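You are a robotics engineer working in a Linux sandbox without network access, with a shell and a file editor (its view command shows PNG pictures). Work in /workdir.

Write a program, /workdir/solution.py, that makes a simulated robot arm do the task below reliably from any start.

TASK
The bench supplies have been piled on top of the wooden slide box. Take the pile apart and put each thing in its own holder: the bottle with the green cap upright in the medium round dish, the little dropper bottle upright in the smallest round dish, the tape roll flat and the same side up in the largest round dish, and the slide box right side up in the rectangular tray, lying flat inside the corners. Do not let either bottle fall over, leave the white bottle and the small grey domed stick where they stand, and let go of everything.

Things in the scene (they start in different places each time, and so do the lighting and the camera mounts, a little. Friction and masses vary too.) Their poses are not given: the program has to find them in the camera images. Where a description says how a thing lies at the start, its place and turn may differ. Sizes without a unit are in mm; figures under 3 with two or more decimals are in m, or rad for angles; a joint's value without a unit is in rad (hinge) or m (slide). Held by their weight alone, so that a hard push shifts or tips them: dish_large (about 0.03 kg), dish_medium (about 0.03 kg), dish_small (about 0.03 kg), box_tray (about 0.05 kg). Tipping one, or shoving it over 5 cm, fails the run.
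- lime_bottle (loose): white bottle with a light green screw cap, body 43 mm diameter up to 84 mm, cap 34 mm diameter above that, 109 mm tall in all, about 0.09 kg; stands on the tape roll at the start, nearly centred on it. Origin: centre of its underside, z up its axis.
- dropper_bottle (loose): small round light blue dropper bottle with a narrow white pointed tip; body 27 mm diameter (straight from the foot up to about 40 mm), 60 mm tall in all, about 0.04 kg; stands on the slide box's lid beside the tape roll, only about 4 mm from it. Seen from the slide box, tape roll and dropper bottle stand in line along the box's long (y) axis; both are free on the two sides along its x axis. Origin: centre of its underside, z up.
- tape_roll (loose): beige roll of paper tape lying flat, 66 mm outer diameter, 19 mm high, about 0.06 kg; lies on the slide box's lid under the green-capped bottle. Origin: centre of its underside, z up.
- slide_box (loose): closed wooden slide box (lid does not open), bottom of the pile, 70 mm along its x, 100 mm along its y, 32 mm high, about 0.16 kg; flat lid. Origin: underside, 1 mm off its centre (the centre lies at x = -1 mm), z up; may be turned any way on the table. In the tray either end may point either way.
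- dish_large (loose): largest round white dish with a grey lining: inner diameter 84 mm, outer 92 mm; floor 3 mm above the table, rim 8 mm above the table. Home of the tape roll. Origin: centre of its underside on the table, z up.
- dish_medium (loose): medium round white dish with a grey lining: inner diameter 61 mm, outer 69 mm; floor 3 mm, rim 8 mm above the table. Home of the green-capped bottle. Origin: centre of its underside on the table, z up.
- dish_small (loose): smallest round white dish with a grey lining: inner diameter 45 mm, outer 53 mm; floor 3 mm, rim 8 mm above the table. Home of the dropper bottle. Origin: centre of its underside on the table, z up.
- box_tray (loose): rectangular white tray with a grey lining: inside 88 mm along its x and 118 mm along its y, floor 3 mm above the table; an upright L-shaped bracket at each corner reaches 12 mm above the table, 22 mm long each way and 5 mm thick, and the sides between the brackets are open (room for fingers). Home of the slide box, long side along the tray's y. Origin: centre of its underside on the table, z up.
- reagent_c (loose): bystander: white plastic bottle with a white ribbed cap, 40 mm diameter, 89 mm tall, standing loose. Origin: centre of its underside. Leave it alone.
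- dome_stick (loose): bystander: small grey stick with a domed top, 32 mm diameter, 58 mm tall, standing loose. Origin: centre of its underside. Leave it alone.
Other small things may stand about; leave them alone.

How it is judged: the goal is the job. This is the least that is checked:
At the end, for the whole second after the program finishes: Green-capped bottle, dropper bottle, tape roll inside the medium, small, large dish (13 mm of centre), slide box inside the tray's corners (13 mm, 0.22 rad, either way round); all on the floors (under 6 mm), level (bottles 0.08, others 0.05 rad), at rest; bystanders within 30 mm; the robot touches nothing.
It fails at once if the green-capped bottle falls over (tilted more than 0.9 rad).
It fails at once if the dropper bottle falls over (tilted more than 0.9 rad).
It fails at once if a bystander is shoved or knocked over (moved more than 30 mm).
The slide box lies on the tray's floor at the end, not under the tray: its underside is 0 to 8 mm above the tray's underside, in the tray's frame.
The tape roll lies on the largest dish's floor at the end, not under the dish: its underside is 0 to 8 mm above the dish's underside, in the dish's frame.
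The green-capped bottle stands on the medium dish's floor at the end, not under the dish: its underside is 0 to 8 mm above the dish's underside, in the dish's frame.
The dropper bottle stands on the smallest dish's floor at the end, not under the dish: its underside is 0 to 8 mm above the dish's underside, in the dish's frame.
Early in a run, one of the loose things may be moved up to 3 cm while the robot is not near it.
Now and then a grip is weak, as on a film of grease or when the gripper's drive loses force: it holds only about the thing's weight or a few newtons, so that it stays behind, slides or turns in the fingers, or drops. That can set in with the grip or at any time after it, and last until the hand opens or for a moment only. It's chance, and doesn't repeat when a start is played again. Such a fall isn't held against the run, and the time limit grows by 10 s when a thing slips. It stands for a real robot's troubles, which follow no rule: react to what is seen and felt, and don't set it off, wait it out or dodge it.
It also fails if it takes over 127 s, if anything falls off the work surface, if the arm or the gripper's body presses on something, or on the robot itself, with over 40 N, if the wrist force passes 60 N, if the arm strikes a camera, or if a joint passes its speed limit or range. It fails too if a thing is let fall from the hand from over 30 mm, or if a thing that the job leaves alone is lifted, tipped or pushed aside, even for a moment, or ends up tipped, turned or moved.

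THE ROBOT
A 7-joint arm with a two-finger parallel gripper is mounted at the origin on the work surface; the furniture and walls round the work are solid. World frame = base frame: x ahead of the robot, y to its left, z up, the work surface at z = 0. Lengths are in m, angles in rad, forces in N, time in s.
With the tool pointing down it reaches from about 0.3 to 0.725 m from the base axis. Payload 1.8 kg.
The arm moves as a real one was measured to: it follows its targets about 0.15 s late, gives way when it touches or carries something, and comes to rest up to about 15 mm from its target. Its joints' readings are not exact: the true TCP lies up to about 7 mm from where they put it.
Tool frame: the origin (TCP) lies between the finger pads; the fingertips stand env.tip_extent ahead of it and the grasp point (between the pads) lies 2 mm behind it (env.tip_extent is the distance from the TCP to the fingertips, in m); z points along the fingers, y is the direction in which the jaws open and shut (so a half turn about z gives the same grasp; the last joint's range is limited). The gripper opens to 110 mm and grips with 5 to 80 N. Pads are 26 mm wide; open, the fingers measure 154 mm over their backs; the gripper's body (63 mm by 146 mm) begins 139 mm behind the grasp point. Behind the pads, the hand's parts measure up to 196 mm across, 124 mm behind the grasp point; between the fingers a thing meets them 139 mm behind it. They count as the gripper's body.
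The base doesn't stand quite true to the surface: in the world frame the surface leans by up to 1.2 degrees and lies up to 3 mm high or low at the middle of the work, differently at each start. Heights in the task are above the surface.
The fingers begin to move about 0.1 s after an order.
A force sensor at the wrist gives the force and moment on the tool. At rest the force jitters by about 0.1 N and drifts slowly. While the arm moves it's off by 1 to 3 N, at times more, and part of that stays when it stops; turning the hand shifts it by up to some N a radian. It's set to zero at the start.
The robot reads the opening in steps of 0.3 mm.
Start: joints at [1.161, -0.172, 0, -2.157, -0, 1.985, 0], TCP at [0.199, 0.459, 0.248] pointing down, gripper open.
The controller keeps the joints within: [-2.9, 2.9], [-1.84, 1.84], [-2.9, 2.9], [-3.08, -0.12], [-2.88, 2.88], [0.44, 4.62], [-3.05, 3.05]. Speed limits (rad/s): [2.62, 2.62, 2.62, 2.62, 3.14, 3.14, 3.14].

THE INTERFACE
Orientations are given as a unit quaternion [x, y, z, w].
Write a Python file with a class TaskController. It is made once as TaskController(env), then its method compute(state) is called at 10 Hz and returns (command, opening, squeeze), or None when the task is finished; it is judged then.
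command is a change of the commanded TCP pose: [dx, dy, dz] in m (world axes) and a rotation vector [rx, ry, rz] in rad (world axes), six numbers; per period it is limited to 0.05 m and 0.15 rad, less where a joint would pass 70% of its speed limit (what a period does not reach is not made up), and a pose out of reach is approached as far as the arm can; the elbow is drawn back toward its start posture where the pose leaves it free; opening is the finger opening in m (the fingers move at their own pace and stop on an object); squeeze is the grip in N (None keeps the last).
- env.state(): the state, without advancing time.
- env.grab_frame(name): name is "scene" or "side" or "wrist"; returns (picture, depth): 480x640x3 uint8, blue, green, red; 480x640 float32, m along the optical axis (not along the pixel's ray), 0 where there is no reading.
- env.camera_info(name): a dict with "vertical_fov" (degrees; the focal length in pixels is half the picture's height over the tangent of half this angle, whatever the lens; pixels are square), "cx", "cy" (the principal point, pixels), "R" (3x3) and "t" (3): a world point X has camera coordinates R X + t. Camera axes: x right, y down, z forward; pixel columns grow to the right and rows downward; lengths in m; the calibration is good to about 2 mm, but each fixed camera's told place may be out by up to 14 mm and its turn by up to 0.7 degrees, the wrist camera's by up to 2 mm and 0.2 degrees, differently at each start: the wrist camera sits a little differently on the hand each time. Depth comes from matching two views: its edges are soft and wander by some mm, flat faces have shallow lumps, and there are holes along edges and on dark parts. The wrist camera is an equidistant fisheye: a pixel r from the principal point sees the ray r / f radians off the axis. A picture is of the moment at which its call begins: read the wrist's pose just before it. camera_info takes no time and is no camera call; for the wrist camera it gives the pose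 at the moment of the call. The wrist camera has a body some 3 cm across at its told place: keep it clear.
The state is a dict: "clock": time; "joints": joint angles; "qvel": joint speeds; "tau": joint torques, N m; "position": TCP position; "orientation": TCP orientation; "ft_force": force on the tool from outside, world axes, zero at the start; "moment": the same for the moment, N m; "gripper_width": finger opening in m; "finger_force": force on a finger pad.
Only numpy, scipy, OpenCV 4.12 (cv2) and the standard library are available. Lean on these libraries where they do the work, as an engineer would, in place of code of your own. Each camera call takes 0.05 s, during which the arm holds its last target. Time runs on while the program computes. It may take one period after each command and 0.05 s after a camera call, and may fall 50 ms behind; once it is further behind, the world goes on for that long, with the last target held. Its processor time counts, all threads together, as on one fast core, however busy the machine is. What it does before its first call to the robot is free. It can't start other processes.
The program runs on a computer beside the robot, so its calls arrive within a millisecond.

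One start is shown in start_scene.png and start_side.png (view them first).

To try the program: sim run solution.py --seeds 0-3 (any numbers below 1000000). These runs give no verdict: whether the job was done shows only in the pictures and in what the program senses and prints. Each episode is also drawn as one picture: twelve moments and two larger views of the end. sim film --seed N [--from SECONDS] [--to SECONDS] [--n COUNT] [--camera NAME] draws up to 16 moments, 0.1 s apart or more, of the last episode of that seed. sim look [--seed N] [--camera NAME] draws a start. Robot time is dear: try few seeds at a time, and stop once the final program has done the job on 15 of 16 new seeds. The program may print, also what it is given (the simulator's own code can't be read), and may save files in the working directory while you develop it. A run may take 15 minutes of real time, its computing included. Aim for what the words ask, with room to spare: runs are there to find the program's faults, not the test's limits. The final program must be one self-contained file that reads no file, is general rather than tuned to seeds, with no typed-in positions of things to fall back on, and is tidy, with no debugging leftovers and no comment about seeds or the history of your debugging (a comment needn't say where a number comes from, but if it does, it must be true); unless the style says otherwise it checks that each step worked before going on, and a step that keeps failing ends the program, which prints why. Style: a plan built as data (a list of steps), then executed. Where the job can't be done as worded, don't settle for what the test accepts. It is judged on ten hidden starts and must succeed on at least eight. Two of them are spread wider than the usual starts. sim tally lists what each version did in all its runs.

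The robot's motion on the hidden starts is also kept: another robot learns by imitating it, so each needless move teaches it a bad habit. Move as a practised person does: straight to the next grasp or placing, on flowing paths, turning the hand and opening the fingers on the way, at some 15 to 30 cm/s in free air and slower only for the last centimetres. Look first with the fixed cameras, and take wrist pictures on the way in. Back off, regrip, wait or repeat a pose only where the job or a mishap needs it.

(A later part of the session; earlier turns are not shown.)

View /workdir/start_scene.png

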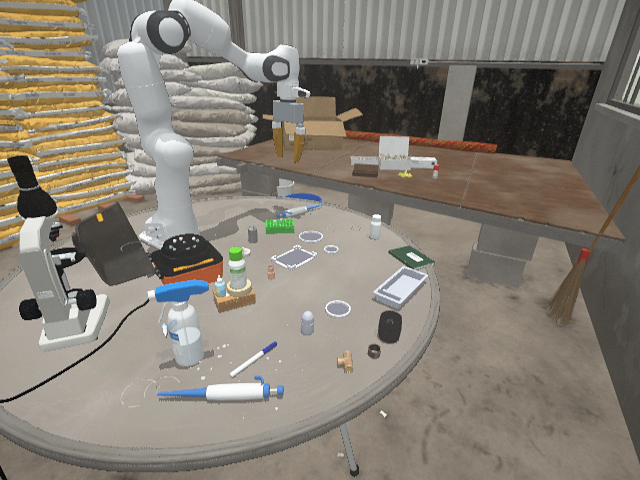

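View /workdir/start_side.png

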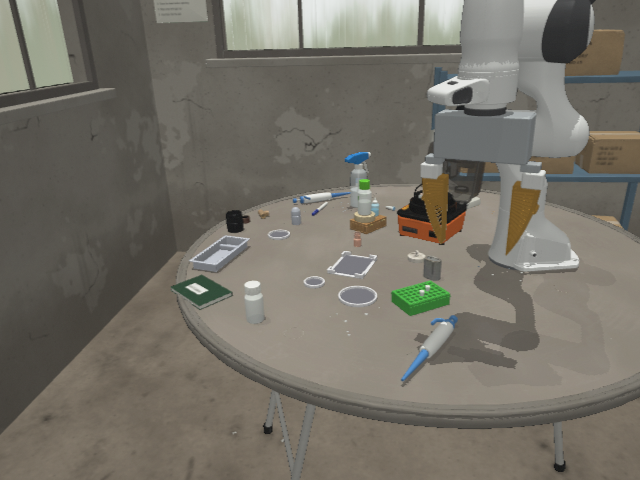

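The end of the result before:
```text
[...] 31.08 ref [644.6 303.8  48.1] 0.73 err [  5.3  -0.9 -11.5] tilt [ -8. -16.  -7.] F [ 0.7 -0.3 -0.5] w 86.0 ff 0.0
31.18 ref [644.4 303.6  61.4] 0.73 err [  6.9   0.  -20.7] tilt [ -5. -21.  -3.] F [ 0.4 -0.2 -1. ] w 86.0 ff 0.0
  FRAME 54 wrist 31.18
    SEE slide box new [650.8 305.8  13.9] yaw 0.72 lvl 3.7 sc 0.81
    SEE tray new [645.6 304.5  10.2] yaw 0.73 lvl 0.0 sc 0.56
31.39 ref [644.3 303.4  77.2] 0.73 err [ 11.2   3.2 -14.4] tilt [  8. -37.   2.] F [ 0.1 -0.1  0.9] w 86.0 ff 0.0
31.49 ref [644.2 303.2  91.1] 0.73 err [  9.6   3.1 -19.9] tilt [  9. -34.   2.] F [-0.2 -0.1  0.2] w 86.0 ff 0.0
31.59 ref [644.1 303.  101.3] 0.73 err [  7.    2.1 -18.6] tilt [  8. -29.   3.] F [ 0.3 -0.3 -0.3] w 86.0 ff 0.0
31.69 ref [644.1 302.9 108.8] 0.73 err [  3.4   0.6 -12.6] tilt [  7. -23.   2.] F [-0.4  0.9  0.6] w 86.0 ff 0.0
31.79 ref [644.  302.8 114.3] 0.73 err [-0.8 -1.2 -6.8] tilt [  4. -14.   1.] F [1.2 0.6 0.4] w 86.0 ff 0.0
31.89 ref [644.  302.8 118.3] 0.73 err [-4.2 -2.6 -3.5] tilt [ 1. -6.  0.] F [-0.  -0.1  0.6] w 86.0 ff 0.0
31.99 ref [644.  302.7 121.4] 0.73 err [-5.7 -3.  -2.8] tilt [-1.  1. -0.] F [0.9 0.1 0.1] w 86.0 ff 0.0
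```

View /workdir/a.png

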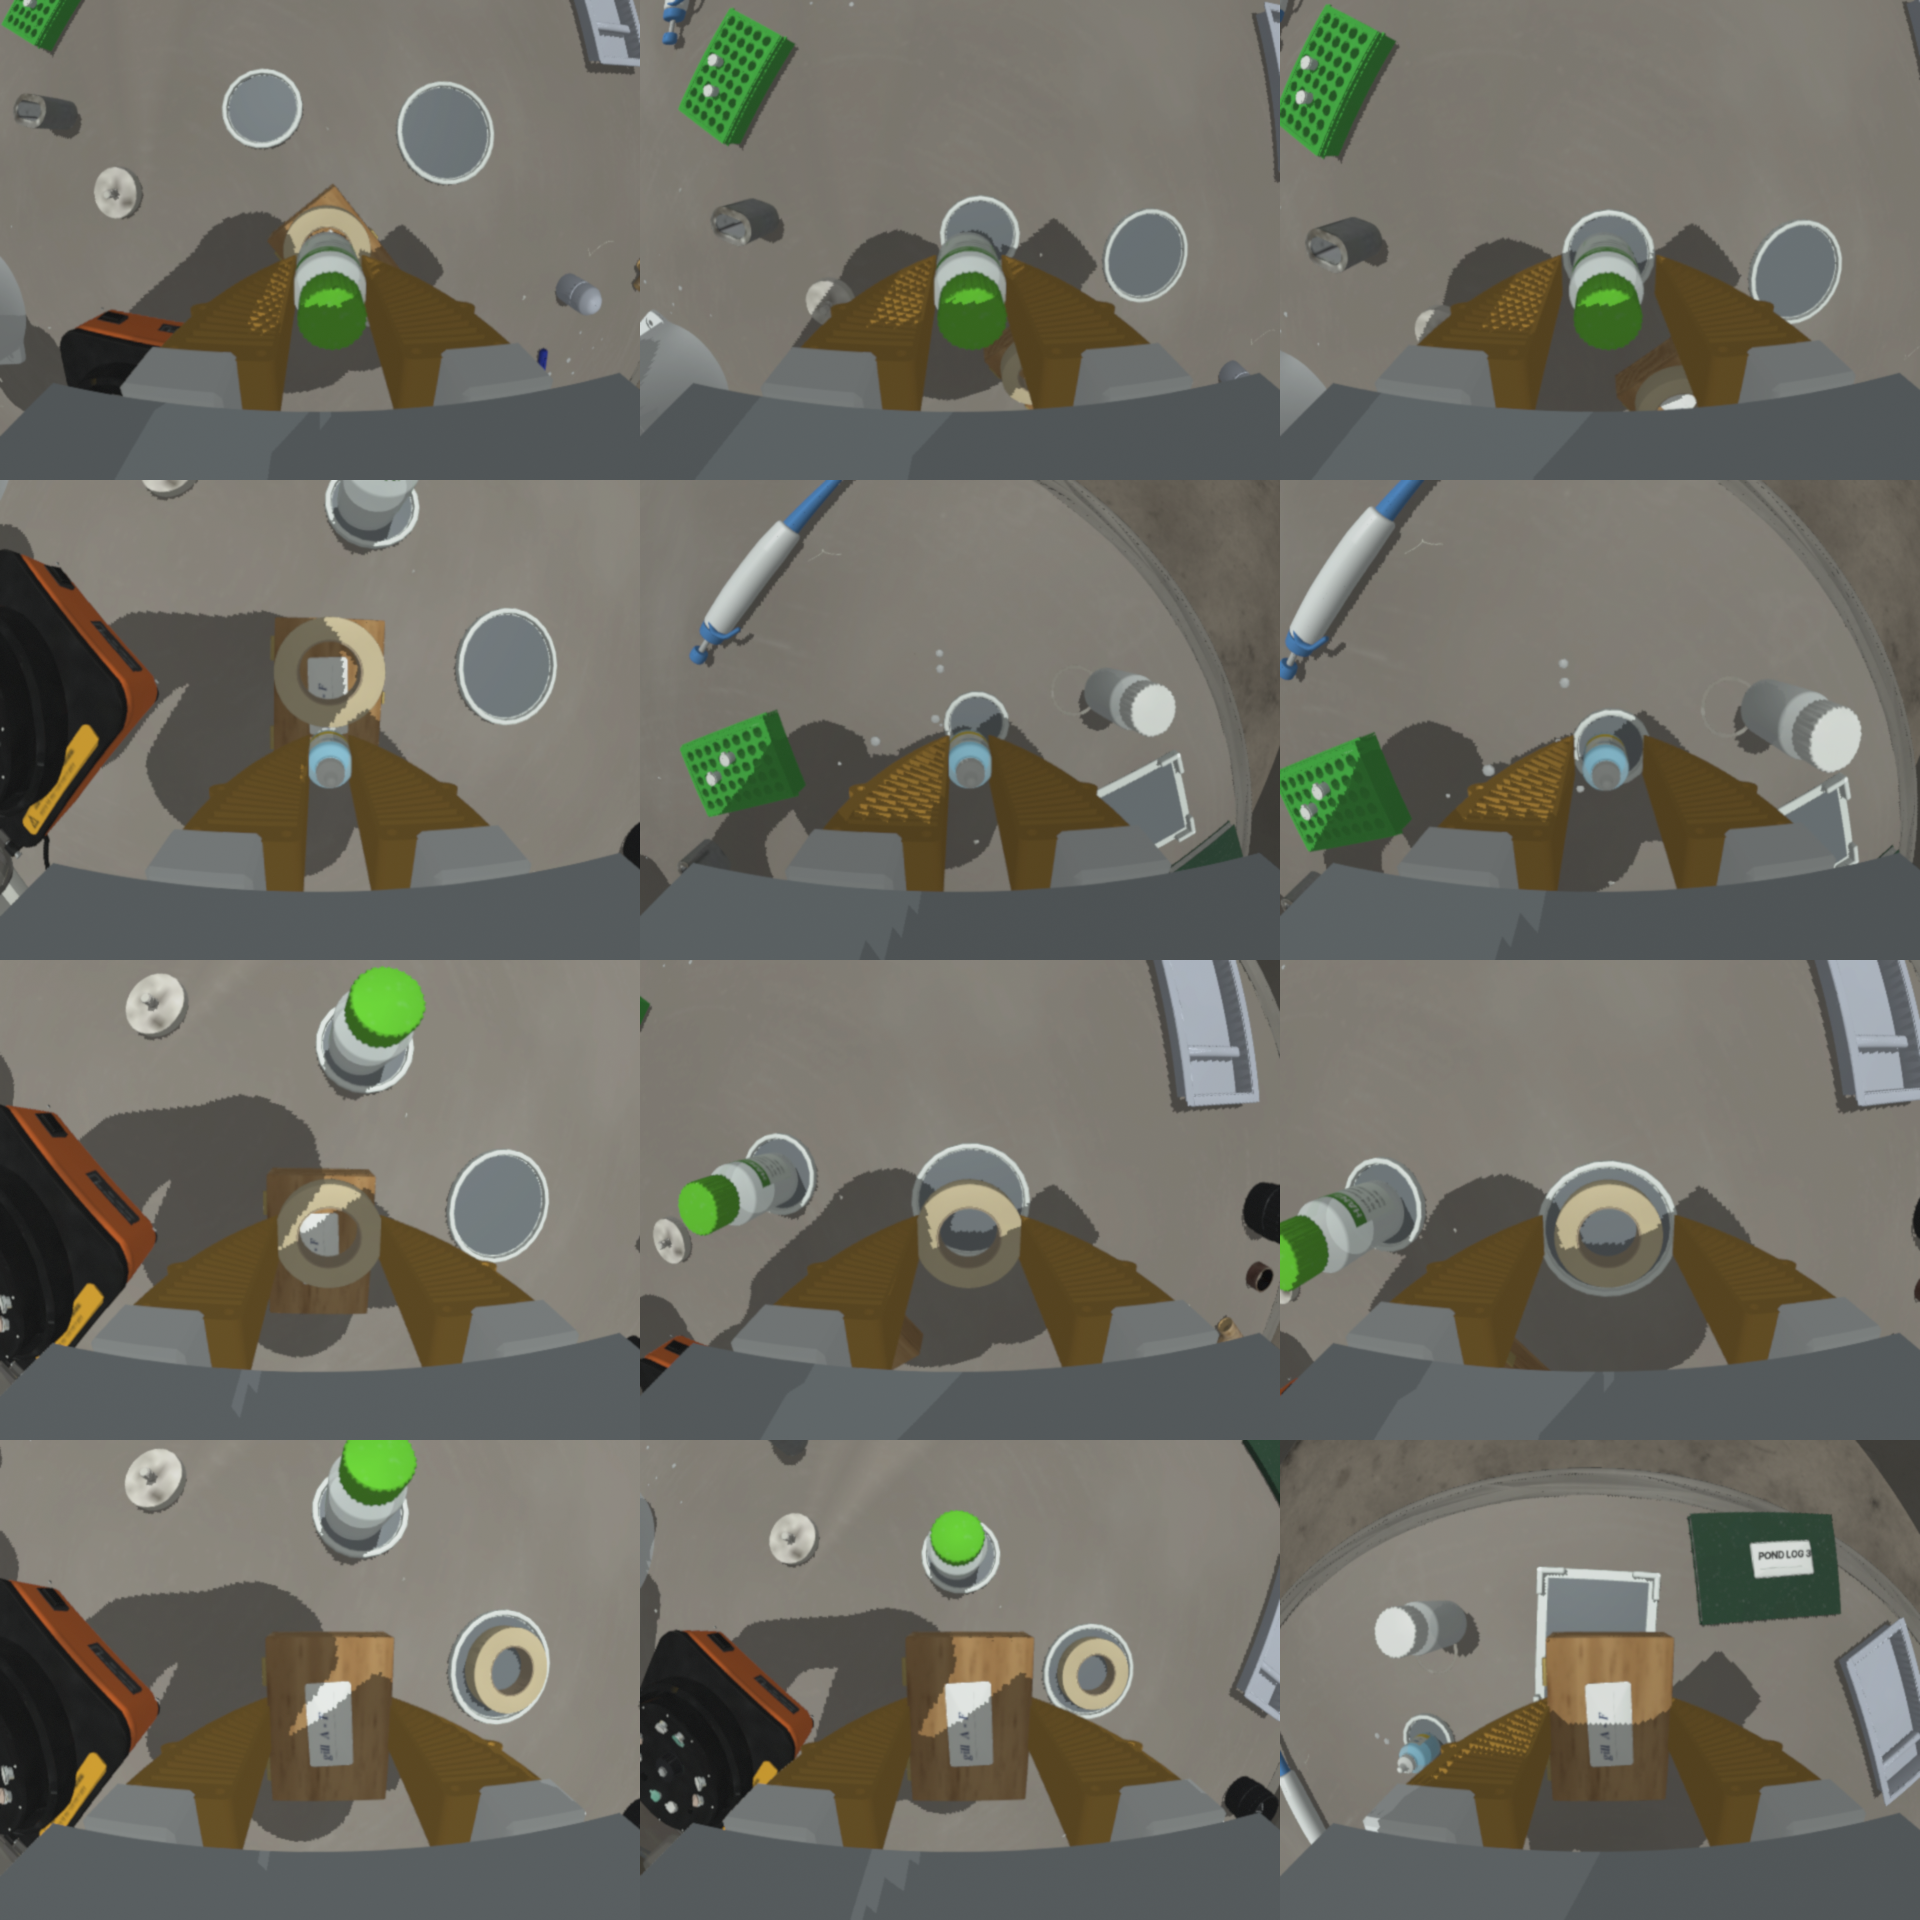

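```bash
cd /workdir; cat > idn.py <<'E'
import pickle,numpy as np,cv2
from scipy.spatial.transform import Rotation as Ro
np.set_printoptions(precision=1,suppress=True,linewidth=200)
DH=[(0,.333,0),(0,0,-1),(0,.316,1),(.0825,0,1),(-.0825,.384,-1),(0,0,1),(.088,0,1)]
def fk(q,L=0):
    T=np.eye(4);Z=[];O=[]
    for (a,d,al),t in zip(DH,q):
        ca,sa=np.cos(al*np.pi/2),np.sin(al*np.pi/2);c,s=np.cos(t),np.sin(t)
        T=T@np.array([[c,-s,0,a],[s*ca,c*ca,-sa,-d*sa],[s*sa,c*sa,ca,d*ca],[0,0,0,1]]);Z.append(T[:3,2]);O.append(T[:3,3])
    p=T[:3,3]+L*T[:3,2];Z=np.array(Z)
    return p,T[:3,:3],np.r_[np.cross(Z,p-np.array(O)).T,Z.T]
if __name__=='__main__':
    L=pickle.load(open('d/ex.pkl','rb'))
    for k in (0,100,200):
        s=L[k][1];p,R,J=fk(s['joints']);print(R.T@(s['position']-p)*1e3,Ro.from_matrix(R.T@Ro.from_quat(s['orientation']).as_matrix()).as_rotvec())
    TL=(R.T@(s['position']-p))[2]
    c0=L[0][0];R0=Ro.from_quat(L[0][1]['orientation'])
    t=np.array([s['clock'] for c,s in L]);C=np.array([c for c,s in L])
    for k,(c,s) in enumerate(L):
        y=-1.16*np.clip((c0[1]-c[1])/(c0[1]+.08),0,1) if s['clock']<6 else -1.16+(np.clip((c[1]+.045)/.325,0,1) if 18<s['clock']<22 else (s['clock']>=22))
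        p,R,J=fk(s['joints'],TL)
        e=np.r_[c-s['position'],(Ro.from_rotvec([0,0,y])*R0*Ro.from_quat(s['orientation']).inv()).as_rotvec()]
        if k%3==0: print('%.1f'%s['clock'],'e',np.linalg.pinv(J)@e*1e3,'v',(s['qvel']*1e3).round(),'q3,5',s['joints'][[2,4]]*1e3)
E
python3 idn.py
```

```text
[  0.   -0.  331.3] [ 0. -0.  0.]
[  0.   -0.  331.3] [0. 0. 0.]
[  0.   -0.  331.3] [0. 0. 0.]
0.0 e [0. 0. 0. 0. 0. 0. 0.] v [-2. -1. -2. -0.  1.  4.  0.] q3,5 [ 0. -0.]
0.3 e [ -4.4 -13.   -4.  -13.3  -0.7   0.3   4. ] v [ 2.  1. -4. -0.  3.  0.  0.] q3,5 [-0.  0.]
0.7 e [-10.5 -47.3  -7.9 -45.3  -4.1   1.   16.1] v [-49. -60. -46. -79.  -1.  -0.   1.] q3,5 [-11.   0.]
1.0 e [-15.7 -58.1  -7.8 -55.1 -10.1  -1.2  33. ] v [ -68. -168.  -44. -158.    1.    2.    3.] q3,5 [-27.9  -0. ]
1.4 e [-20.1 -60.4  -2.9 -52.3 -19.6  -9.   45.8] v [-101. -220.  -62. -189.   -6.   -2.   18.] q3,5 [-53.8  -1.6]
1.6 e [-33.3 -76.7 -10.4 -62.5 -23.5 -13.4  46.6] v [-206. -270. -117. -222.  -64.  -57.   28.] q3,5 [-76.7 -15.7]
2.0 e [-42.5 -72.4 -13.6 -54.3 -27.1 -17.9  43.3] v [-244. -243. -113. -183.  -92.  -74.   36.] q3,5 [-108.7  -37.5]
2.4 e [-46.3 -58.3 -12.1 -39.7 -29.3 -20.3  40.4] v [-233. -199.  -70. -126.  -82.  -64.   44.] q3,5 [-149.6  -65.9]
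2.7 e [-38.7 -39.7  -9.2 -23.6 -25.2 -18.6  27.5] v [-259. -147.  -96.  -72.  -49.  -30.   -1.] q3,5 [-196.5 -103. ]
3.0 e [-47.6 -27.8 -25.  -11.1 -29.6 -21.1  12. ] v [-393.  -51. -162.    0. -108.  -27.    2.] q3,5 [-229.3 -131. ]
3.4 e [-39.6  -2.5 -31.   13.  -27.5 -22.2  -7.5] v [-349.    1. -112.    3.  -79.   -4.  -49.] q3,5 [-264.8 -154.8]
3.7 e [-25.6  36.8 -25.9  37.  -21.8 -15.7  -7.1] v [-233.   58.  -39.   74.  -18.   -1.   -5.] q3,5 [-299.  -167.5]
4.0 e [-12.3  39.1 -17.4  35.5 -11.6  -5.6  -5.2] v [-209.  163.  -26.  129.    1.   -1.  -67.] q3,5 [-321.5 -170.1]
4.3 e [-10.6  40.7 -24.7  37.2  -2.6   2.4 -12. ] v [-255.  167.  -19.  150.   -0.    0.  -79.] q3,5 [-324.9 -170.1]
4.7 e [ -2.3  31.  -20.3  28.8  10.7   7.7 -13.9] v [-157.  121.    1.  103.   23.    8.  -39.] q3,5 [-326.  -169.4]
5.0 e [  3.2  18.1  -8.9  16.8   9.6   8.2 -11.1] v [-115.   63.   75.   43.   48.   -1.  -15.] q3,5 [-318.5 -153. ]
5.3 e [  5.   10.9  -6.2   9.7   9.3   9.6 -13.9] v [-126.   25.  107.    5.   51.    3.  -37.] q3,5 [-289.6 -137.6]
5.7 e [  4.5  10.8  -6.9   9.2   9.2  10.8 -15.2] v [-110.   10.   95.   -1.   44.    3.  -36.] q3,5 [-258.7 -123.8]
6.0 e [  4.5  10.7  -6.5   8.9   9.2  11.1 -15.1] v [-97.  10.  84.  -1.  36.   4. -32.] q3,5 [-232.  -111.6]
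6.3 e [  4.2  11.7  -7.    2.1   9.2  19.  -15. ] v [-61.   9.  52.  -1.  22.   3. -18.] q3,5 [-205. -100.]
6.6 e [  2.5  12.5  -9.6 -53.2   6.5  80.2 -13.8] v [ -80.  124.   45. -206.   24.  286.  -28.] q3,5 [-190.   -91.4]
6.9 e [  2.9  -3.   -6.8 -23.6   8.6  45.4 -15.2] v [ -71.  100.   46. -154.   21.  243.  -23.] q3,5 [-176.8  -84.8]
7.2 e [  3.2  -9.5  -5.5 -11.4   9.5  22.6 -15.6] v [-60.  -2.  56.  -0.  23.   6. -17.] q3,5 [-160.1  -78. ]
7.5 e [  3.2  -8.5  -5.6 -11.5   9.5  22.8 -15.7] v [-51.   0.  48.   1.  18.   1. -16.] q3,5 [-144.7  -71.7]
7.8 e [  3.3  -7.8  -5.6 -11.6   9.6  23.1 -15.7] v [-45.  -2.  43.   3.  20.   1. -12.] q3,5 [-131.2  -66.1]
8.2 e [  7.1  17.   -2.8  10.1  13.5  24.5 -12. ] v [-24.  -1.  36.  -0.  24.  29.  -1.] q3,5 [-118.4  -60.6]
8.4 e [13.  98.8  4.  86.9 21.4  8.2  3.7] v [  1. 284. 102. 277.  73.  69.  -2.] q3,5 [-97.2 -46. ]
8.8 e [  9.4 111.    8.8 111.6  19.3 -11.7  25.8] v [  1. 522. 108. 521.  66.  -2.   2.] q3,5 [-64.1 -24.2]
9.1 e [  5.5  71.3   6.   88.4  13.5 -35.2  29.9] v [  0. 407.  72. 444.  17.  -0.  63.] q3,5 [-35.7 -12.8]
9.3 e [  1.7  14.4   1.6  31.   11.4 -42.9  22.4] v [  1. 110.   9. 122.   0.   1.  11.] q3,5 [-24.2 -10.8]
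9.7 e [  1.6   7.8   1.4  21.9  11.4 -38.5  21.8] v [-3.  1.  0.  3. -2. -5. -0.] q3,5 [-24.  -10.7]
9.9 e [  1.6   7.8   1.4  21.8  11.4 -38.2  21.8] v [ 1.  2. -0. -1.  2. -0.  1.] q3,5 [-24.  -10.8]
10.2 e [  1.5   7.8   1.3  21.8  11.4 -38.2  21.6] v [ 1. -0.  0.  0.  2.  0.  1.] q3,5 [-23.8 -10.8]
10.6 e [ 1.2 20.6  1.1 -8.2 11.6  8.2 21.6] v [ 3. 66.  0. -4. -1.  2.  2.] q3,5 [-23.5 -10.8]
10.9 e [  0.8  23.8   0.7 -40.   13.   81.9  20.8] v [   0.  200.    4. -182.    0.  338.    3.] q3,5 [-23.2 -10.7]
11.2 e [  0.6  16.4   0.9 -25.9  14.4  64.4  19.3] v [  -2.  186.    2. -128.   -0.  316.    2.] q3,5 [-23.3 -10.3]
11.5 e [  0.5  -5.9   1.1 -11.9  14.9  25.9  18.2] v [-1. 41. -0. -8. -2. 60.  1.] q3,5 [-23.2 -10. ]
11.8 e [  0.5  -7.3   1.  -11.8  14.8  21.8  18. ] v [-1. -1.  0. -2.  1.  0.  0.] q3,5 [-23.1  -9.9]
12.1 e [  0.4  -7.2   0.9 -11.8  14.7  21.6  17.8] v [ 1. -2. -0.  1. -1. -1. -0.] q3,5 [-22.9  -9.9]
12.4 e [  0.3  -7.3   0.9 -11.8  14.7  21.7  17.7] v [ 2. -0. -1.  0.  0.  1.  1.] q3,5 [-22.8  -9.9]
12.8 e [ 0.3 -4.6  0.9 -8.1 14.7 19.8 17.6] v [ 0.  1.  2. -0. -1.  2.  3.] q3,5 [-22.5  -9.9]
13.1 e [ 0.2 -2.   0.8 -4.4 14.8 17.7 17.5] v [-1. -1.  2. -2.  0.  2.  0.] q3,5 [-22.2  -9.9]
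13.3 e [ 0.1  0.7  0.8 -0.7 14.8 15.7 17.3] v [-1. -1. -1.  0. -0.  2.  1.] q3,5 [-22.   -9.9]
13.7 e [ 0.1  3.4  0.8  3.1 14.9 13.6 17.3] v [-1. -1.  1. -0.  2.  2.  0.] q3,5 [-21.8  -9.9]
13.9 e [ 0.1  6.1  0.8  6.8 14.9 11.6 17.2] v [-0. -1.  1. -0. -2.  3.  0.] q3,5 [-21.6  -9.9]
14.2 e [-0.   8.7  0.7  9.4 14.9 10.4 17.1] v [ 0. -0. -2.  6. -2.  2.  0.] q3,5 [-21.4  -9.9]
14.6 e [-0.  11.4  0.7 11.8 14.9  9.3 17. ] v [ 1.  0. -1.  7. -1. -1. -1.] q3,5 [-21.3  -9.9]
14.8 e [-0.1 12.4  0.7 13.  14.9  8.3 17. ] v [-1. 10.  1. 13.  0.  0.  1.] q3,5 [-21.1  -9.9]
15.2 e [-0.1 11.2  0.7 12.  15.   8.2 16.9] v [-1.  2. -1.  1. -3.  2. -1.] q3,5 [-21.   -9.9]
15.4 e [-0.1 11.1  0.7 11.9 14.9  8.3 16.9] v [-2.  1.  1.  1.  0.  0.  0.] q3,5 [-21.   -9.9]
15.8 e [-0.2 11.1  0.7 11.9 14.9  8.2 16.9] v [-2.  0. -2.  1.  2.  0.  0.] q3,5 [-20.9  -9.9]
16.1 e [-0.2 11.1  0.7 11.9 14.9  8.3 16.8] v [-0. -0.  1. -1.  1.  1. -1.] q3,5 [-20.9  -9.9]
16.4 e [-0.2 11.1  0.7 11.9 14.9  8.2 16.8] v [-1. -1. -1. -0.  1.  1. -2.] q3,5 [-20.9  -9.9]
16.7 e [-0.2 11.1  0.6 11.9 14.9  8.2 16.8] v [ 3.  1. -1. -1. -1. -0.  1.] q3,5 [-20.9  -9.9]
17.1 e [-0.2 11.1  0.6 11.8 14.9  8.3 16.8] v [-1. -0.  0.  1. -0.  1. -0.] q3,5 [-20.9  -9.9]
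17.4 e [-0.2 11.1  0.6 11.9 14.9  8.2 16.8] v [-0.  3. -1.  0. -2.  0.  1.] q3,5 [-20.8  -9.9]
17.6 e [-0.2 11.1  0.6 11.9 14.9  8.3 16.7] v [-0.  1. -1. -1.  1.  1.  0.] q3,5 [-20.8  -9.9]
17.9 e [-0.2 11.1  0.6 11.9 14.9  8.3 16.7] v [ 1. -2.  2.  1. -0. -0.  1.] q3,5 [-20.8  -9.9]
18.3 e [ 5.6 10.   7.3 15.2 12.2  2.9  6.8] v [ 3.  1. 49. 14. -0. -2. -0.] q3,5 [-16.7  -9.9]
18.6 e [ 12.6   9.5  16.3  23.1   2.1 -13.3 -20.7] v [ 39.   1. 114.  39.  -1.  -1.   3.] q3,5 [13.6 -9.9]
19.0 e [ 13.8  16.3  20.   40.3  -7.5 -41.3 -50.6] v [  82.    8.   82.   57.    0.   -1. -163.] q3,5 [47.3 -9.9]
19.4 e [ 12.1  26.8  16.   56.1 -19.1 -59.8 -55.8] v [ 142.   48.   75.  141.   -1.  -99. -120.] q3,5 [88.5 -9.9]
19.6 e [ 21.6  40.7  22.9  80.1 -28.  -71.7 -60.8] v [ 202.  114.  131.  278.  -41. -152. -202.] q3,5 [119.4 -16.6]
20.0 e [ 21.5  49.2  20.6  92.3 -29.4 -75.6 -59. ] v [ 164.  155.   90.  316.  -41. -158. -244.] q3,5 [148.8 -31.8]
20.4 e [ 15.7  49.8  13.3  90.7 -27.4 -72.9 -55. ] v [ 113.  152.   21.  274.  -37. -137. -242.] q3,5 [169.4 -47.9]
20.7 e [  9.7  40.7   5.2  73.4 -23.6 -63.6 -40.8] v [ 116.  136.   -0.  232.  -29. -119. -113.] q3,5 [176.7 -59. ]
21.0 e [  9.9  31.2   1.7  59.  -22.6 -55.2 -25.4] v [ 84.  97.   2. 182.  -3. -89. -99.] q3,5 [176.6 -62.4]
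21.4 e [  5.3  15.2  -2.8  32.9 -17.5 -41.1 -10.5] v [ 38.   9. -57.  16.  -1. -10. -33.] q3,5 [170.1 -62.6]
21.6 e [  3.1  14.   -0.8  30.7  -9.9 -39.6 -11. ] v [ 57.  -1. -59.   4.   1.   2.  -4.] q3,5 [152.2 -62.6]
21.9 e [  0.7  13.2   1.3  29.7  -2.8 -39.2 -13.1] v [ 46.   1. -50.   3.  -0.  -1.  -8.] q3,5 [135.6 -62.6]
22.3 e [ -1.1   7.7   3.6  20.7   4.2 -35.4 -13.7] v [ 28.  -2. -30.  -2.  -1.  -2.  -2.] q3,5 [119.5 -62.6]
22.6 e [  0.2 -57.8   6.2 -84.6   8.3  15.    3. ] v [  63.  -24.   -7. -100.   15.   -3.   -0.] q3,5 [112.7 -58.7]
22.9 e [   6.7 -112.3    6.6 -174.3    9.5   88.7   35.7] v [ 118. -345.    0. -543.   50.  106.   28.] q3,5 [111.9 -47.2]
23.3 e [  10.3  -95.4    7.7 -147.5   11.5   86.1   44.6] v [ 127. -325.    1. -562.   38.  221.  126.] q3,5 [111.9 -36.1]
23.6 e [  5.6 -57.8   4.7 -84.2  12.6  58.2  33.4] v [  59. -211.    1. -308.   24.  126.   64.] q3,5 [111.9 -27.6]
23.9 e [  0.1 -26.2  -0.2 -33.9  10.2  35.4  22. ] v [  30.  -76.   -0. -110.    2.   57.   29.] q3,5 [111.9 -22.8]
24.2 e [  0.5 -19.9   0.2 -26.3   9.7  29.4  20.6] v [ 16.  -0. -22.  -1.   2.   1.   2.] q3,5 [109.3 -22.2]
24.6 e [  0.3 -20.1   0.  -26.2   9.6  29.3  19.9] v [ 33.  -0. -31.  -1.   1.   3.  -0.] q3,5 [100.2 -21.2]
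24.9 e [  0.4 -20.1   0.1 -26.3   9.7  29.2  19.3] v [ 28.  -1. -29.  -1.   4.   3.  -1.] q3,5 [ 91.  -20.3]
25.2 e [-10.9 -43.   -8.  -54.7  13.1  36.9  -8.2] v [ -1. -38. -76. -64.  -1.   9.  -0.] q3,5 [ 79.3 -20. ]
25.5 e [-22.2 -66.9 -17.  -83.   17.4  47.5 -58. ] v [ -66. -190. -169. -237.   -1.   34. -207.] q3,5 [ 34.7 -20. ]
25.8 e [-19.9 -61.6 -19.9 -75.6  14.4  47.1 -61.3] v [-147. -215. -159. -259.   -1.   46. -298.] q3,5 [-13.7 -20. ]
26.1 e [-11.1 -41.9 -14.  -50.4   8.4  39.7 -44.1] v [-116. -140. -105. -162.    1.   33. -217.] q3,5 [-54. -20.]
26.4 e [  0.1 -22.1  -2.2 -27.2   7.7  32.7 -19.6] v [-26. -34.   1. -38.   1.  17. -35.] q3,5 [-68.6 -20. ]
26.7 e [  0.3 -19.9  -1.9 -24.4   7.8  30.3 -18.1] v [-0. -2.  2.  2.  1.  1.  2.] q3,5 [-68.6 -20. ]
27.0 e [  0.3 -19.9  -1.9 -24.4   7.8  30.2 -17.8] v [-1.  2. -1. -0.  1.  1.  3.] q3,5 [-68.6 -20. ]
27.3 e [  0.2 -19.9  -2.  -24.4   8.   30.2 -17.8] v [-14.  -2.  15.   1.  -0.   1.  -2.] q3,5 [-67. -20.]
27.6 e [  0.3  14.7  -2.5 -37.6  10.5  75.3 -18.9] v [ -14.    8.   12. -143.   -1.  174.   -2.] q3,5 [-62.3 -20. ]
27.9 e [ -0.2  51.   -2.1 -20.9  16.6  91.9 -22.6] v [ -15.  308.   13. -146.   -0.  446.    1.] q3,5 [-58.4 -20. ]
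28.2 e [ -2.5  10.6   1.   -9.3  20.   42.6 -25. ] v [-15. 215.  14.  -4.   6. 218.  -5.] q3,5 [-54.2 -18.3]
28.6 e [ -2.9  -8.    1.7  -9.   19.4  20.5 -24.8] v [-10.   1.  12.   1.  -0.  10.   1.] q3,5 [-50.4 -17.7]
28.9 e [ -2.8  -8.    1.7  -9.   19.1  20.2 -24.6] v [-8.  1. 11.  0.  0. -2. -0.] q3,5 [-47.1 -17.7]
29.1 e [ -2.8  -8.    1.6  -9.   18.8  20.2 -24.3] v [-10.   1.   8.  -3.   0.   2.   0.] q3,5 [-44.2 -17.7]
29.5 e [ -2.8   0.8   1.7 -10.7  18.9  30.6 -24.3] v [-9.  0.  9. -0. -2.  2.  2.] q3,5 [-41.4 -17.7]
29.8 e [ -3.1   9.7   1.8 -10.2  19.2  38.8 -24.5] v [ -6.  46.   5. -17.  -0.  57.   1.] q3,5 [-39.  -17.7]
30.1 e [ -3.6   7.7   2.5 -10.   19.6  37.2 -24.8] v [-8. 50.  6. -1. -0. 52. -1.] q3,5 [-36.9 -17.7]
30.4 e [ -4.1   8.1   3.1 -10.1  20.   37.6 -25. ] v [-6. 44.  5. -6.  1. 53. -1.] q3,5 [-34.9 -17.7]
30.7 e [ -4.7   8.4   3.7  -9.7  20.3  37.5 -25.2] v [-5. 48.  4. -3. -2. 54.  0.] q3,5 [-33.1 -17.7]
31.0 e [ -5.1  12.8   4.2 -10.   20.5  41.9 -25.3] v [-3. -4.  2.  0. -1. -3.  2.] q3,5 [-31.6 -17.7]
31.3 e [ -5.1  27.1   4.3  -9.9  20.6  55.3 -25.2] v [-6.  2.  5. -7. -1. 10.  1.] q3,5 [-30.3 -17.7]
31.6 e [ -5.1  32.    4.3  -9.   20.4  58.4 -25. ] v [-3. -1.  3.  1.  0. -2.  1.] q3,5 [-29.1 -17.7]
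31.9 e [ -5.   32.    4.3  -9.   20.1  58.4 -24.8] v [-3.  0.  5.  3. -1.  2.  2.] q3,5 [-28.2 -17.7]
```

```bash
cd /workdir; cat > idn2.py <<'E'
from idn import *
L=pickle.load(open('d/ex.pkl','rb'));TL=.3313
q0=np.array([1.161,-.172,0,-2.157,0,1.985,0]);p0,R0,_=fk(q0,TL);R0=Ro.from_matrix(R0);c0=L[0][0]
Kq=np.diag([40,30,50,25,35,25,10.]);Kx=np.diag([750,750,750,15,15,15.])
def run(rate,pr=False):
    qt=q0.copy();T=[];V=[];tp=0;VT=[];E=[];JJ=[]
    for k,(c,s) in enumerate(L[:285]):
        y=-1.16*np.clip((c0[1]-c[1])/(c0[1]+.08),0,1) if s['clock']<6 else -1.16+(np.clip((c[1]+.045)/.325,0,1) if 18<s['clock']<22 else (s['clock']>=22))
        qp=qt.copy()
        for it in range(4):
            p,R,J=fk(qt,TL);e=np.r_[c-c0+p0-p,(Ro.from_rotvec([0,0,y])*R0*Ro.from_matrix(R).inv()).as_rotvec()]
            Ji=np.linalg.pinv(J);qt=qt+Ji@e
            if it==0: qt=qt+rate*(np.eye(7)-Ji@J)@(q0-qt)
        p,R,J=fk(s['joints'],TL);K=J.T@Kx@J+Kq
        T.append(K@(qt-s['joints']));V.append(s['qvel']);E.append(qt-s['joints']);JJ.append(J)
        if pr and k%6==0: print('%.1f'%s['clock'],(T[-1]*10),(V[-1]*1e3).round())
    return np.array(T),np.array(V),np.array(E),JJ
for r in (.02,.03,.04,.05,.06,.08):
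    T,V,E,JJ=run(r);print(r,E.std(0)*1e3)
T,V,E,JJ=run(.04,True)
for j in range(7):
    m=abs(V[:,j])>.012
    A=np.c_[np.sign(V[:,j]),V[:,j],[(J[:3].T@J[:3]@v)[j] for J,v in zip(JJ,V)],np.ones(len(V))]
    c=np.linalg.lstsq(A[m],T[m,j],rcond=None)[0];print(j+1,c.round(2).tolist(),(A[m]@c-T[m,j]).std().round(2),m.sum())
E
python3 idn2.py
```

```text
0.02 [186.   47.9 178.8  44.7 122.9  35.6  90.9]
0.03 [180.7  46.9 173.1  44.7 119.7  35.5  88.8]
0.04 [177.9  46.3 170.   44.7 117.9  35.4  87.5]
0.05 [176.2  46.  168.3  44.7 116.8  35.4  86.7]
0.06 [175.2  45.8 167.2  44.6 116.   35.3  86.2]
0.08 [174.2  45.5 166.   44.6 115.   35.3  85.4]
0.0 [-0.  -7.4 -0.   5.1 -0.   0.9 -0. ] [-2. -1. -2. -0.  1.  4.  0.]
0.7 [-48.9 -23.  -44.  -39.3 -20.3 -31.9   6.4] [-49. -60. -46. -79.  -1.  -0.   1.]
1.4 [-67.5 -21.9 -61.8 -55.4 -37.6 -47.6  13.7] [-101. -220.  -62. -189.   -6.   -2.   18.]
2.0 [-111.9  -22.4 -103.6  -55.3  -70.9  -56.5   18. ] [-244. -243. -113. -183.  -92.  -74.   36.]
2.7 [-67.5 -15.2 -83.6 -18.8 -67.6 -37.6  15.1] [-259. -147.  -96.  -72.  -49.  -30.   -1.]
3.4 [ -66.7  -18.5 -120.2   36.3  -94.8  -17.7   11.9] [-349.    1. -112.    3.  -79.   -4.  -49.]
4.0 [  24.2  -20.2 -115.4   63.3  -72.2   12.4   11.2] [-209.  163.  -26.  129.    1.   -1.  -67.]
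4.7 [  82.3  -44.  -128.9   78.9  -52.7   27.9   10.9] [-157.  121.    1.  103.   23.    8.  -39.]
5.3 [ 138.1  -64.5 -130.9   70.2  -47.6   20.6    9.8] [-126.   25.  107.    5.   51.    3.  -37.]
6.0 [ 160.6  -79.6 -159.3   84.8  -57.6   23.5   11.7] [-97.  10.  84.  -1.  36.   4. -32.]
6.6 [ 156.2  -15.3 -217.    -3.9  -80.4   25.9   14.9] [ -80.  124.   45. -206.   24.  286.  -28.]
7.2 [ 182.4 -112.7 -221.3  105.7  -79.2   32.8   14.7] [-60.  -2.  56.  -0.  23.   6. -17.]
7.8 [ 191.3 -116.  -234.9  109.3  -83.1   33.8   15.4] [-45.  -2.  43.   3.  20.   1. -12.]
8.4 [ 288.1  -81.5 -211.3  194.6  -17.5   94.5   11.7] [  1. 284. 102. 277.  73.  69.  -2.]
9.1 [ 304.3    9.3 -259.    78.1   43.5   33.2    5.9] [  0. 407.  72. 444.  17.  -0.  63.]
9.7 [ 261.5   19.9 -296.7  -22.3   27.3  -28.4    3.7] [-3.  1.  0.  3. -2. -5. -0.]
10.2 [ 257.9   19.  -293.4  -21.4   26.9  -27.9    3.7] [ 1. -0.  0.  0.  2.  0.  1.]
10.9 [ 276.5  162.8 -261.  -128.1   61.4   -0.1   -1.2] [   0.  200.    4. -182.    0.  338.    3.]
11.5 [ 247.4   87.3 -265.4  -79.1   71.6  -21.5   -4.8] [-1. 41. -0. -8. -2. 60.  1.]
12.1 [ 240.6   83.3 -263.4  -78.7   69.1  -23.9   -4.6] [ 1. -2. -0.  1. -1. -1. -0.]
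12.8 [ 237.    81.3 -259.6  -73.4   68.9  -22.    -4.6] [ 0.  1.  2. -0. -1.  2.  3.]
13.3 [ 233.8   81.9 -256.1  -67.5   69.8  -20.4   -4.6] [-1. -1. -1.  0. -0.  2.  1.]
13.9 [ 231.5   82.9 -252.6  -62.    71.   -19.    -4.6] [-0. -1.  1. -0. -2.  3.  0.]
14.6 [ 230.1   89.  -248.9  -62.6   72.4  -19.3   -4.6] [ 1.  0. -1.  7. -1. -1. -1.]
15.2 [ 227.6   89.  -247.6  -63.2   72.3  -20.3   -4.7] [-1.  2. -1.  1. -3.  2. -1.]
15.8 [ 226.1   87.8 -246.7  -62.2   71.8  -19.8   -4.6] [-2.  0. -2.  1.  2.  0.  0.]
16.4 [ 225.3   87.  -245.6  -61.4   71.5  -19.5   -4.6] [-1. -1. -1. -0.  1.  1. -2.]
17.1 [ 224.3   86.4 -245.2  -60.9   71.2  -19.3   -4.5] [-1. -0.  0.  1. -0.  1. -0.]
17.6 [ 223.8   85.7 -244.7  -60.2   71.   -19.    -4.5] [-0.  1. -1. -1.  1.  1.  0.]
18.3 [ 255.9   74.8 -211.6  -49.9   75.5  -17.    -8.9] [ 3.  1. 49. 14. -0. -2. -0.]
19.0 [ 306.8   69.4 -168.9  -44.6   67.7  -34.3  -27.8] [  82.    8.   82.   57.    0.   -1. -163.]
19.6 [ 309.4   73.5 -142.1  -20.9   69.1  -32.   -33.7] [ 202.  114.  131.  278.  -41. -152. -202.]
20.4 [ 217.2   92.8 -185.3  -32.3   64.8  -34.3  -29.5] [ 113.  152.   21.  274.  -37. -137. -242.]
21.0 [ 131.1  106.7 -224.4  -69.1   51.9  -47.8  -19.2] [ 84.  97.   2. 182.  -3. -89. -99.]
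21.6 [ 106.3   95.2 -215.2  -78.6   50.3  -50.2  -13.3] [ 57.  -1. -59.   4.   1.   2.  -4.]
22.3 [ 115.3   77.9 -170.6  -72.1   59.3  -48.1  -12.4] [ 28.  -2. -30.  -2.  -1.  -2.  -2.]
22.9 [ 204.9   39.8  -82.7 -163.2   69.2  -54.7   -2.6] [ 118. -345.    0. -543.   50.  106.   28.]
23.6 [ 151.1    1.7 -127.2  -66.3   30.6  -12.3    4.5] [  59. -211.    1. -308.   24.  126.   64.]
24.2 [ 128.1  -12.  -156.8   -4.    19.5    9.3    3.3] [ 16.  -0. -22.  -1.   2.   1.   2.]
24.9 [ 126.2  -13.  -154.5   -3.    19.2    9.5    3.1] [ 28.  -1. -29.  -1.   4.   3.  -1.]
25.5 [  23.2  -29.7 -245.5  -46.9  -30.5  -14.1   -7.5] [ -66. -190. -169. -237.   -1.   34. -207.]
26.1 [  68.8  -41.2 -207.2    2.6  -34.1   10.    -3.5] [-116. -140. -105. -162.    1.   33. -217.]
26.7 [ 128.5  -41.5 -166.8   28.9  -16.6   22.    -0.1] [-0. -2.  2.  2.  1.  1.  2.]
27.3 [ 133.8  -43.1 -175.    30.5  -17.7   22.5    0.2] [-14.  -2.  15.   1.  -0.   1.  -2.]
27.9 [ 172.5   87.9 -158.6  -48.2   21.6   29.    -5.1] [ -15.  308.   13. -146.   -0.  446.    1.]
28.6 [ 153.6  -15.1 -176.    13.9   23.8   13.8   -7.1] [-10.   1.  12.   1.  -0.  10.   1.]
29.1 [ 153.2  -14.7 -176.1   13.2   23.4   13.3   -7. ] [-10.   1.   8.  -3.   0.   2.   0.]
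29.8 [ 160.7   21.7 -164.8  -11.4   32.4   12.2   -8.3] [ -6.  46.   5. -17.  -0.  57.   1.]
1 [-3.02, 25.25, 203.4, 11.85] 5.22 150
2 [2.4, -2.12, 73.98, -0.1] 5.65 129
3 [-4.37, 33.41, -8.53, -16.53] 4.88 145
4 [-1.74, 7.43, 124.14, -1.1] 5.58 132
5 [-2.4, -5.75, 226.55, -1.41] 3.31 87
6 [2.88, 3.96, 108.42, -1.22] 1.68 98
7 [-0.54, 13.55, -0.0, 0.56] 1.18 100
```

```bash
cd /workdir; cat > idn2.py <<'E'
from idn import *
from scipy.optimize import least_squares
L=pickle.load(open('d/ex.pkl','rb'));TL=.3313
q0=np.array([1.161,-.172,0,-2.157,0,1.985,0]);p0,R0,_=fk(q0,TL);c0=L[0][0];R0=Ro.from_quat(L[0][1]['orientation'])
Kq=np.diag([40,30,50,25,35,25,10.]);Kx=np.diag([750,750,750,15,15,15.])
T=[];V=[];JJ=[]
for k,(c,s) in enumerate(L[:290]):
    y=-1.16*np.clip((c0[1]-c[1])/(c0[1]+.08),0,1) if s['clock']<6 else -1.16+(np.clip((c[1]+.045)/.325,0,1) if 18<s['clock']<22 else (s['clock']>=22))
    p,R,J=fk(s['joints'],TL)
    e=np.r_[c-s['position'],(Ro.from_rotvec([0,0,y])*R0*Ro.from_quat(s['orientation']).inv()).as_rotvec()]
    eq=np.linalg.pinv(J)@e;Jf=fk(s['joints'],.107)[2]
    T.append((Jf.T@Kx@Jf+Kq)@eq);V.append(s['qvel']);JJ.append(Jf)
    if k%5==0: print('%.1f'%s['clock'],T[-1]*10,(V[-1]*1e3).round())
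T=np.array(T);V=np.array(V)
for j in range(7):
    m=abs(V[:,j])>.012
    A=np.c_[np.sign(V[:,j]),V[:,j],[(J.T@Kx@J@v)[j] for J,v in zip(JJ,V)],np.ones(len(V))]
    c=np.linalg.lstsq(A[m],T[m,j],rcond=None)[0];print(j+1,c.round(2).tolist(),(A[m]@c-T[m,j]).std().round(2),m.sum())
E
python3 idn2.py
```

```text
0.0 [0. 0. 0. 0. 0. 0. 0.] [-2. -1. -2. -0.  1.  4.  0.]
0.6 [-38.  -27.  -38.9 -20.5  -3.4  -8.    5. ] [-23.  -8. -37. -29.  -0.   1.  -3.]
1.1 [-69.6 -48.5 -67.7 -35.7  -8.8 -15.4  12.9] [-102. -192.  -68. -192.   -0.    2.   18.]
1.6 [-94.4 -58.3 -87.2 -36.8 -15.2 -20.6  16.4] [-206. -270. -117. -222.  -64.  -57.   28.]
2.2 [-79.4 -42.4 -65.5 -21.5 -15.5 -17.2  14.9] [-219. -226.  -92. -147.  -46.  -34.    1.]
2.8 [-105.8  -30.9  -94.4   -4.3  -22.9  -15.6   13.4] [-271. -107.  -72.  -51.  -82.  -45.    0.]
3.4 [-104.   -16.7 -103.6   27.3  -24.4   -7.8    6.8] [-349.    1. -112.    3.  -79.   -4.  -49.]
3.9 [-75.3  19.3 -83.9  39.9 -19.6   4.1   4.7] [-322.  174.  -82.  151.   -1.    2. -113.]
4.5 [-27.2  16.7 -38.1  25.5  -1.8   9.    1.2] [-153.  137.    0.  110.   -0.    2.  -42.]
5.0 [ -3.9   8.1 -11.   16.8   3.1   8.6  -1.2] [-115.   63.   75.   43.   48.   -1.  -15.]
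5.5 [ 2.8  4.9 -3.5 10.8  3.7  7.8 -2.9] [-111.   11.  102.    0.   44.    3.  -33.]
6.0 [ 3.   5.  -3.1 10.4  3.8  7.9 -3. ] [-94.   9.  80.   1.  34.   3. -31.]
6.6 [  2.   77.  -11.  -93.7   3.1   7.9  -2.9] [ -80.  124.   45. -206.   24.  286.  -28.]
7.1 [ 1.7 -9.8 -2.8  1.7  4.1  9.2 -3. ] [-64.  -2.  59.  -1.  25.  32. -18.]
7.6 [ 1.9 -6.3 -2.8 -1.6  4.1  7.9 -3.1] [-49.   0.  48.   2.  20.   0. -18.]
8.2 [13.3  9.3  8.3 13.9  6.5 13.9 -2.7] [-24.  -1.  36.  -0.  24.  29.  -1.]
8.7 [38.1 76.5 37.3 72.7 12.9 23.5  3.6] [  3. 490. 112. 479.  73.  17.  -1.]
9.2 [19.5 26.9 20.  44.8  9.3  0.4  6.5] [  4. 318.  48. 355.   9.  -2.  51.]
9.7 [  6.4  -3.    6.4  12.4   7.9 -10.5   5.9] [-3.  1.  0.  3. -2. -5. -0.]
10.2 [  6.   -3.1   6.1  12.5   7.9 -10.4   5.9] [-1. -2.  0.  0.  2. -2.  2.]
10.7 [  4.2  97.8   4.3 -79.9   8.1  -4.6   5.9] [  0. 123.   1. -55.  -2.   2.  -1.]
11.2 [  2.   64.8   2.6 -52.5   9.1   9.7   5.8] [  -2.  186.    2. -128.   -0.  316.    2.]
11.7 [ 1.3 -8.8  1.9  0.1  9.3  7.8  5.7] [ 1.  2.  2. -2. -2.  8.  1.]
12.2 [ 0.7 -8.7  1.3 -0.1  9.2  7.6  5.7] [ 0.  0. -1.  0. -1.  0. -2.]
12.8 [ 0.4 -7.5  1.   2.5  9.2  7.7  5.7] [ 0.  1.  2. -0. -1.  2.  3.]
13.2 [ 0.  -5.2  0.6  7.9  9.2  8.   5.7] [ 3. -2. -1. -1.  0.  6.  1.]
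13.8 [-0.1 -3.   0.6 13.4  9.2  8.3  5.7] [ 0. -1.  2.  2. -1.  3. -2.]
14.2 [-0.7  0.7 -0.  12.9  9.2  7.4  5.6] [ 0. -0. -2.  6. -2.  2.  0.]
14.8 [-0.7  5.3  0.  14.6  9.2  7.2  5.6] [-2. 10.  1. 15.  2.  1.  1.]
15.2 [-0.9  3.6 -0.2 12.9  9.2  6.7  5.6] [ 2. -1.  1.  1.  2. -1. -0.]
15.8 [-1.3  3.7 -0.6 12.8  9.2  6.7  5.6] [-2.  0. -2.  1.  2.  0.  0.]
16.3 [-1.4  3.7 -0.7 12.8  9.2  6.7  5.6] [-0. -1.  0.  1.  0.  0. -1.]
16.8 [-1.2  3.8 -0.4 12.7  9.2  6.6  5.6] [-2.  1.  2.  3.  1.  1.  0.]
17.4 [-1.5  3.8 -0.8 12.7  9.1  6.6  5.6] [-0.  3. -1.  0. -2.  0.  1.]
17.9 [-1.5  3.6 -0.8 12.9  9.2  6.7  5.6] [-2. -0.  2. -0. -1.  1.  2.]
18.4 [39.5 -4.5 40.8 20.5  4.6  5.5 -1.3] [-2.  1. 75. 16. -0.  1.  1.]
19.0 [100.  -12.1 102.8  38.3  -8.4  -3.8 -18.3] [  82.    8.   82.   57.    0.   -1. -163.]
19.6 [138.   -9.5 137.4  59.9 -16.2  -7.  -23.5] [ 156.   94.  123.  231.  -29. -132. -223.]
20.1 [121.1   1.3 116.1  63.5 -15.6  -7.2 -22.6] [ 204.  174.   87.  351.  -49. -178. -215.]
20.7 [ 41.7   9.6  36.2  37.  -12.4 -10.2 -13.4] [ 116.  136.   -0.  232.  -29. -119. -113.]
21.2 [ -0.9   3.6  -5.2  15.1 -11.1 -10.8  -4.5] [ 26.  30. -32.  44.  -3. -24. -49.]
21.8 [  2.1   0.3   0.9  13.6  -4.4 -10.1  -3.5] [ 51.   0. -55.   2.   3.   2.  -8.]
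22.3 [  6.4  -1.5   8.3   7.9   1.8 -10.6  -3.3] [ 28.  -2. -30.  -2.  -1.  -2.  -2.]
22.9 [ 58.7 -51.   55.1 -84.    9.5  -5.6   3.9] [  92. -253.    2. -410.   46.    1.    2.]
23.4 [ 55.7 -39.9  54.  -83.5  11.2   2.    8.6] [ 154. -326.    2. -551.   29.  219.  149.]
23.9 [ -1.7 -23.8  -1.5  -8.9   6.8   9.4   6.4] [  30.  -76.   -0. -110.    2.   57.   29.]
24.4 [  0.3 -18.5   0.3  -6.3   6.5   8.2   5.7] [ 36.   2. -30.  -1.   5.  -1.   2.]
25.0 [ -7.3 -19.9  -7.1  -9.2   6.2   7.6   5.2] [ 17.   1. -18.  -1.   2.   2.  -0.]
25.5 [-89.8 -43.8 -88.8 -46.2   1.6   1.9  -7.1] [ -66. -190. -169. -237.   -1.   34. -207.]
26.0 [-62.8 -32.5 -65.6 -32.1   0.    5.2  -7.3] [-131. -174. -127. -200.    1.   36. -258.]
26.5 [  0.2 -17.2  -0.9  -6.4   2.4   9.3  -3.7] [ 0. -6. -2. -8. -2. 11. -3.]
27.0 [  0.1 -17.1  -1.   -6.4   2.5   8.9  -3.5] [-1.  2. -1. -0.  1.  1.  3.]
27.6 [ -0.2  23.7  -1.6 -40.    3.1   9.   -3.5] [-13.   0.  13. -49.  -0.  62.  -2.]
28.1 [ -1.6  83.1  -1.8 -55.6   6.7  12.1  -3.7] [-14. 338.  11. -91.   3. 413.  -3.]
28.6 [ -2.2 -13.3  -0.1   5.3   7.    9.   -3.7] [-10.   1.  12.   1.  -0.  10.   1.]
29.1 [ -2.  -13.    0.    5.1   6.7   8.8  -3.7] [-11.  -0.   8.  -0.   2.   2.   2.]
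29.6 [ -2.1  12.5   0.1 -12.4   6.7   8.9  -3.7] [-7.  2.  9. -3. -0.  8.  1.]
30.1 [ -2.5  15.1   0.3 -12.4   7.    9.2  -3.7] [-8. 50.  6. -1. -0. 52. -1.]
1 [-0.18, 3.74, 0.16, -0.08] 1.17 150
2 [1.2, 8.6, 0.11, -0.82] 1.37 134
3 [0.29, -4.29, 0.17, -0.1] 1.04 145
4 [1.15, 7.53, 0.11, 0.15] 0.97 132
5 [0.84, 2.37, 0.11, -0.38] 0.22 87
6 [0.98, 3.66, 0.12, -0.09] 0.11 103
7 [0.45, 1.91, 0.22, 0.17] 0.1 100
```

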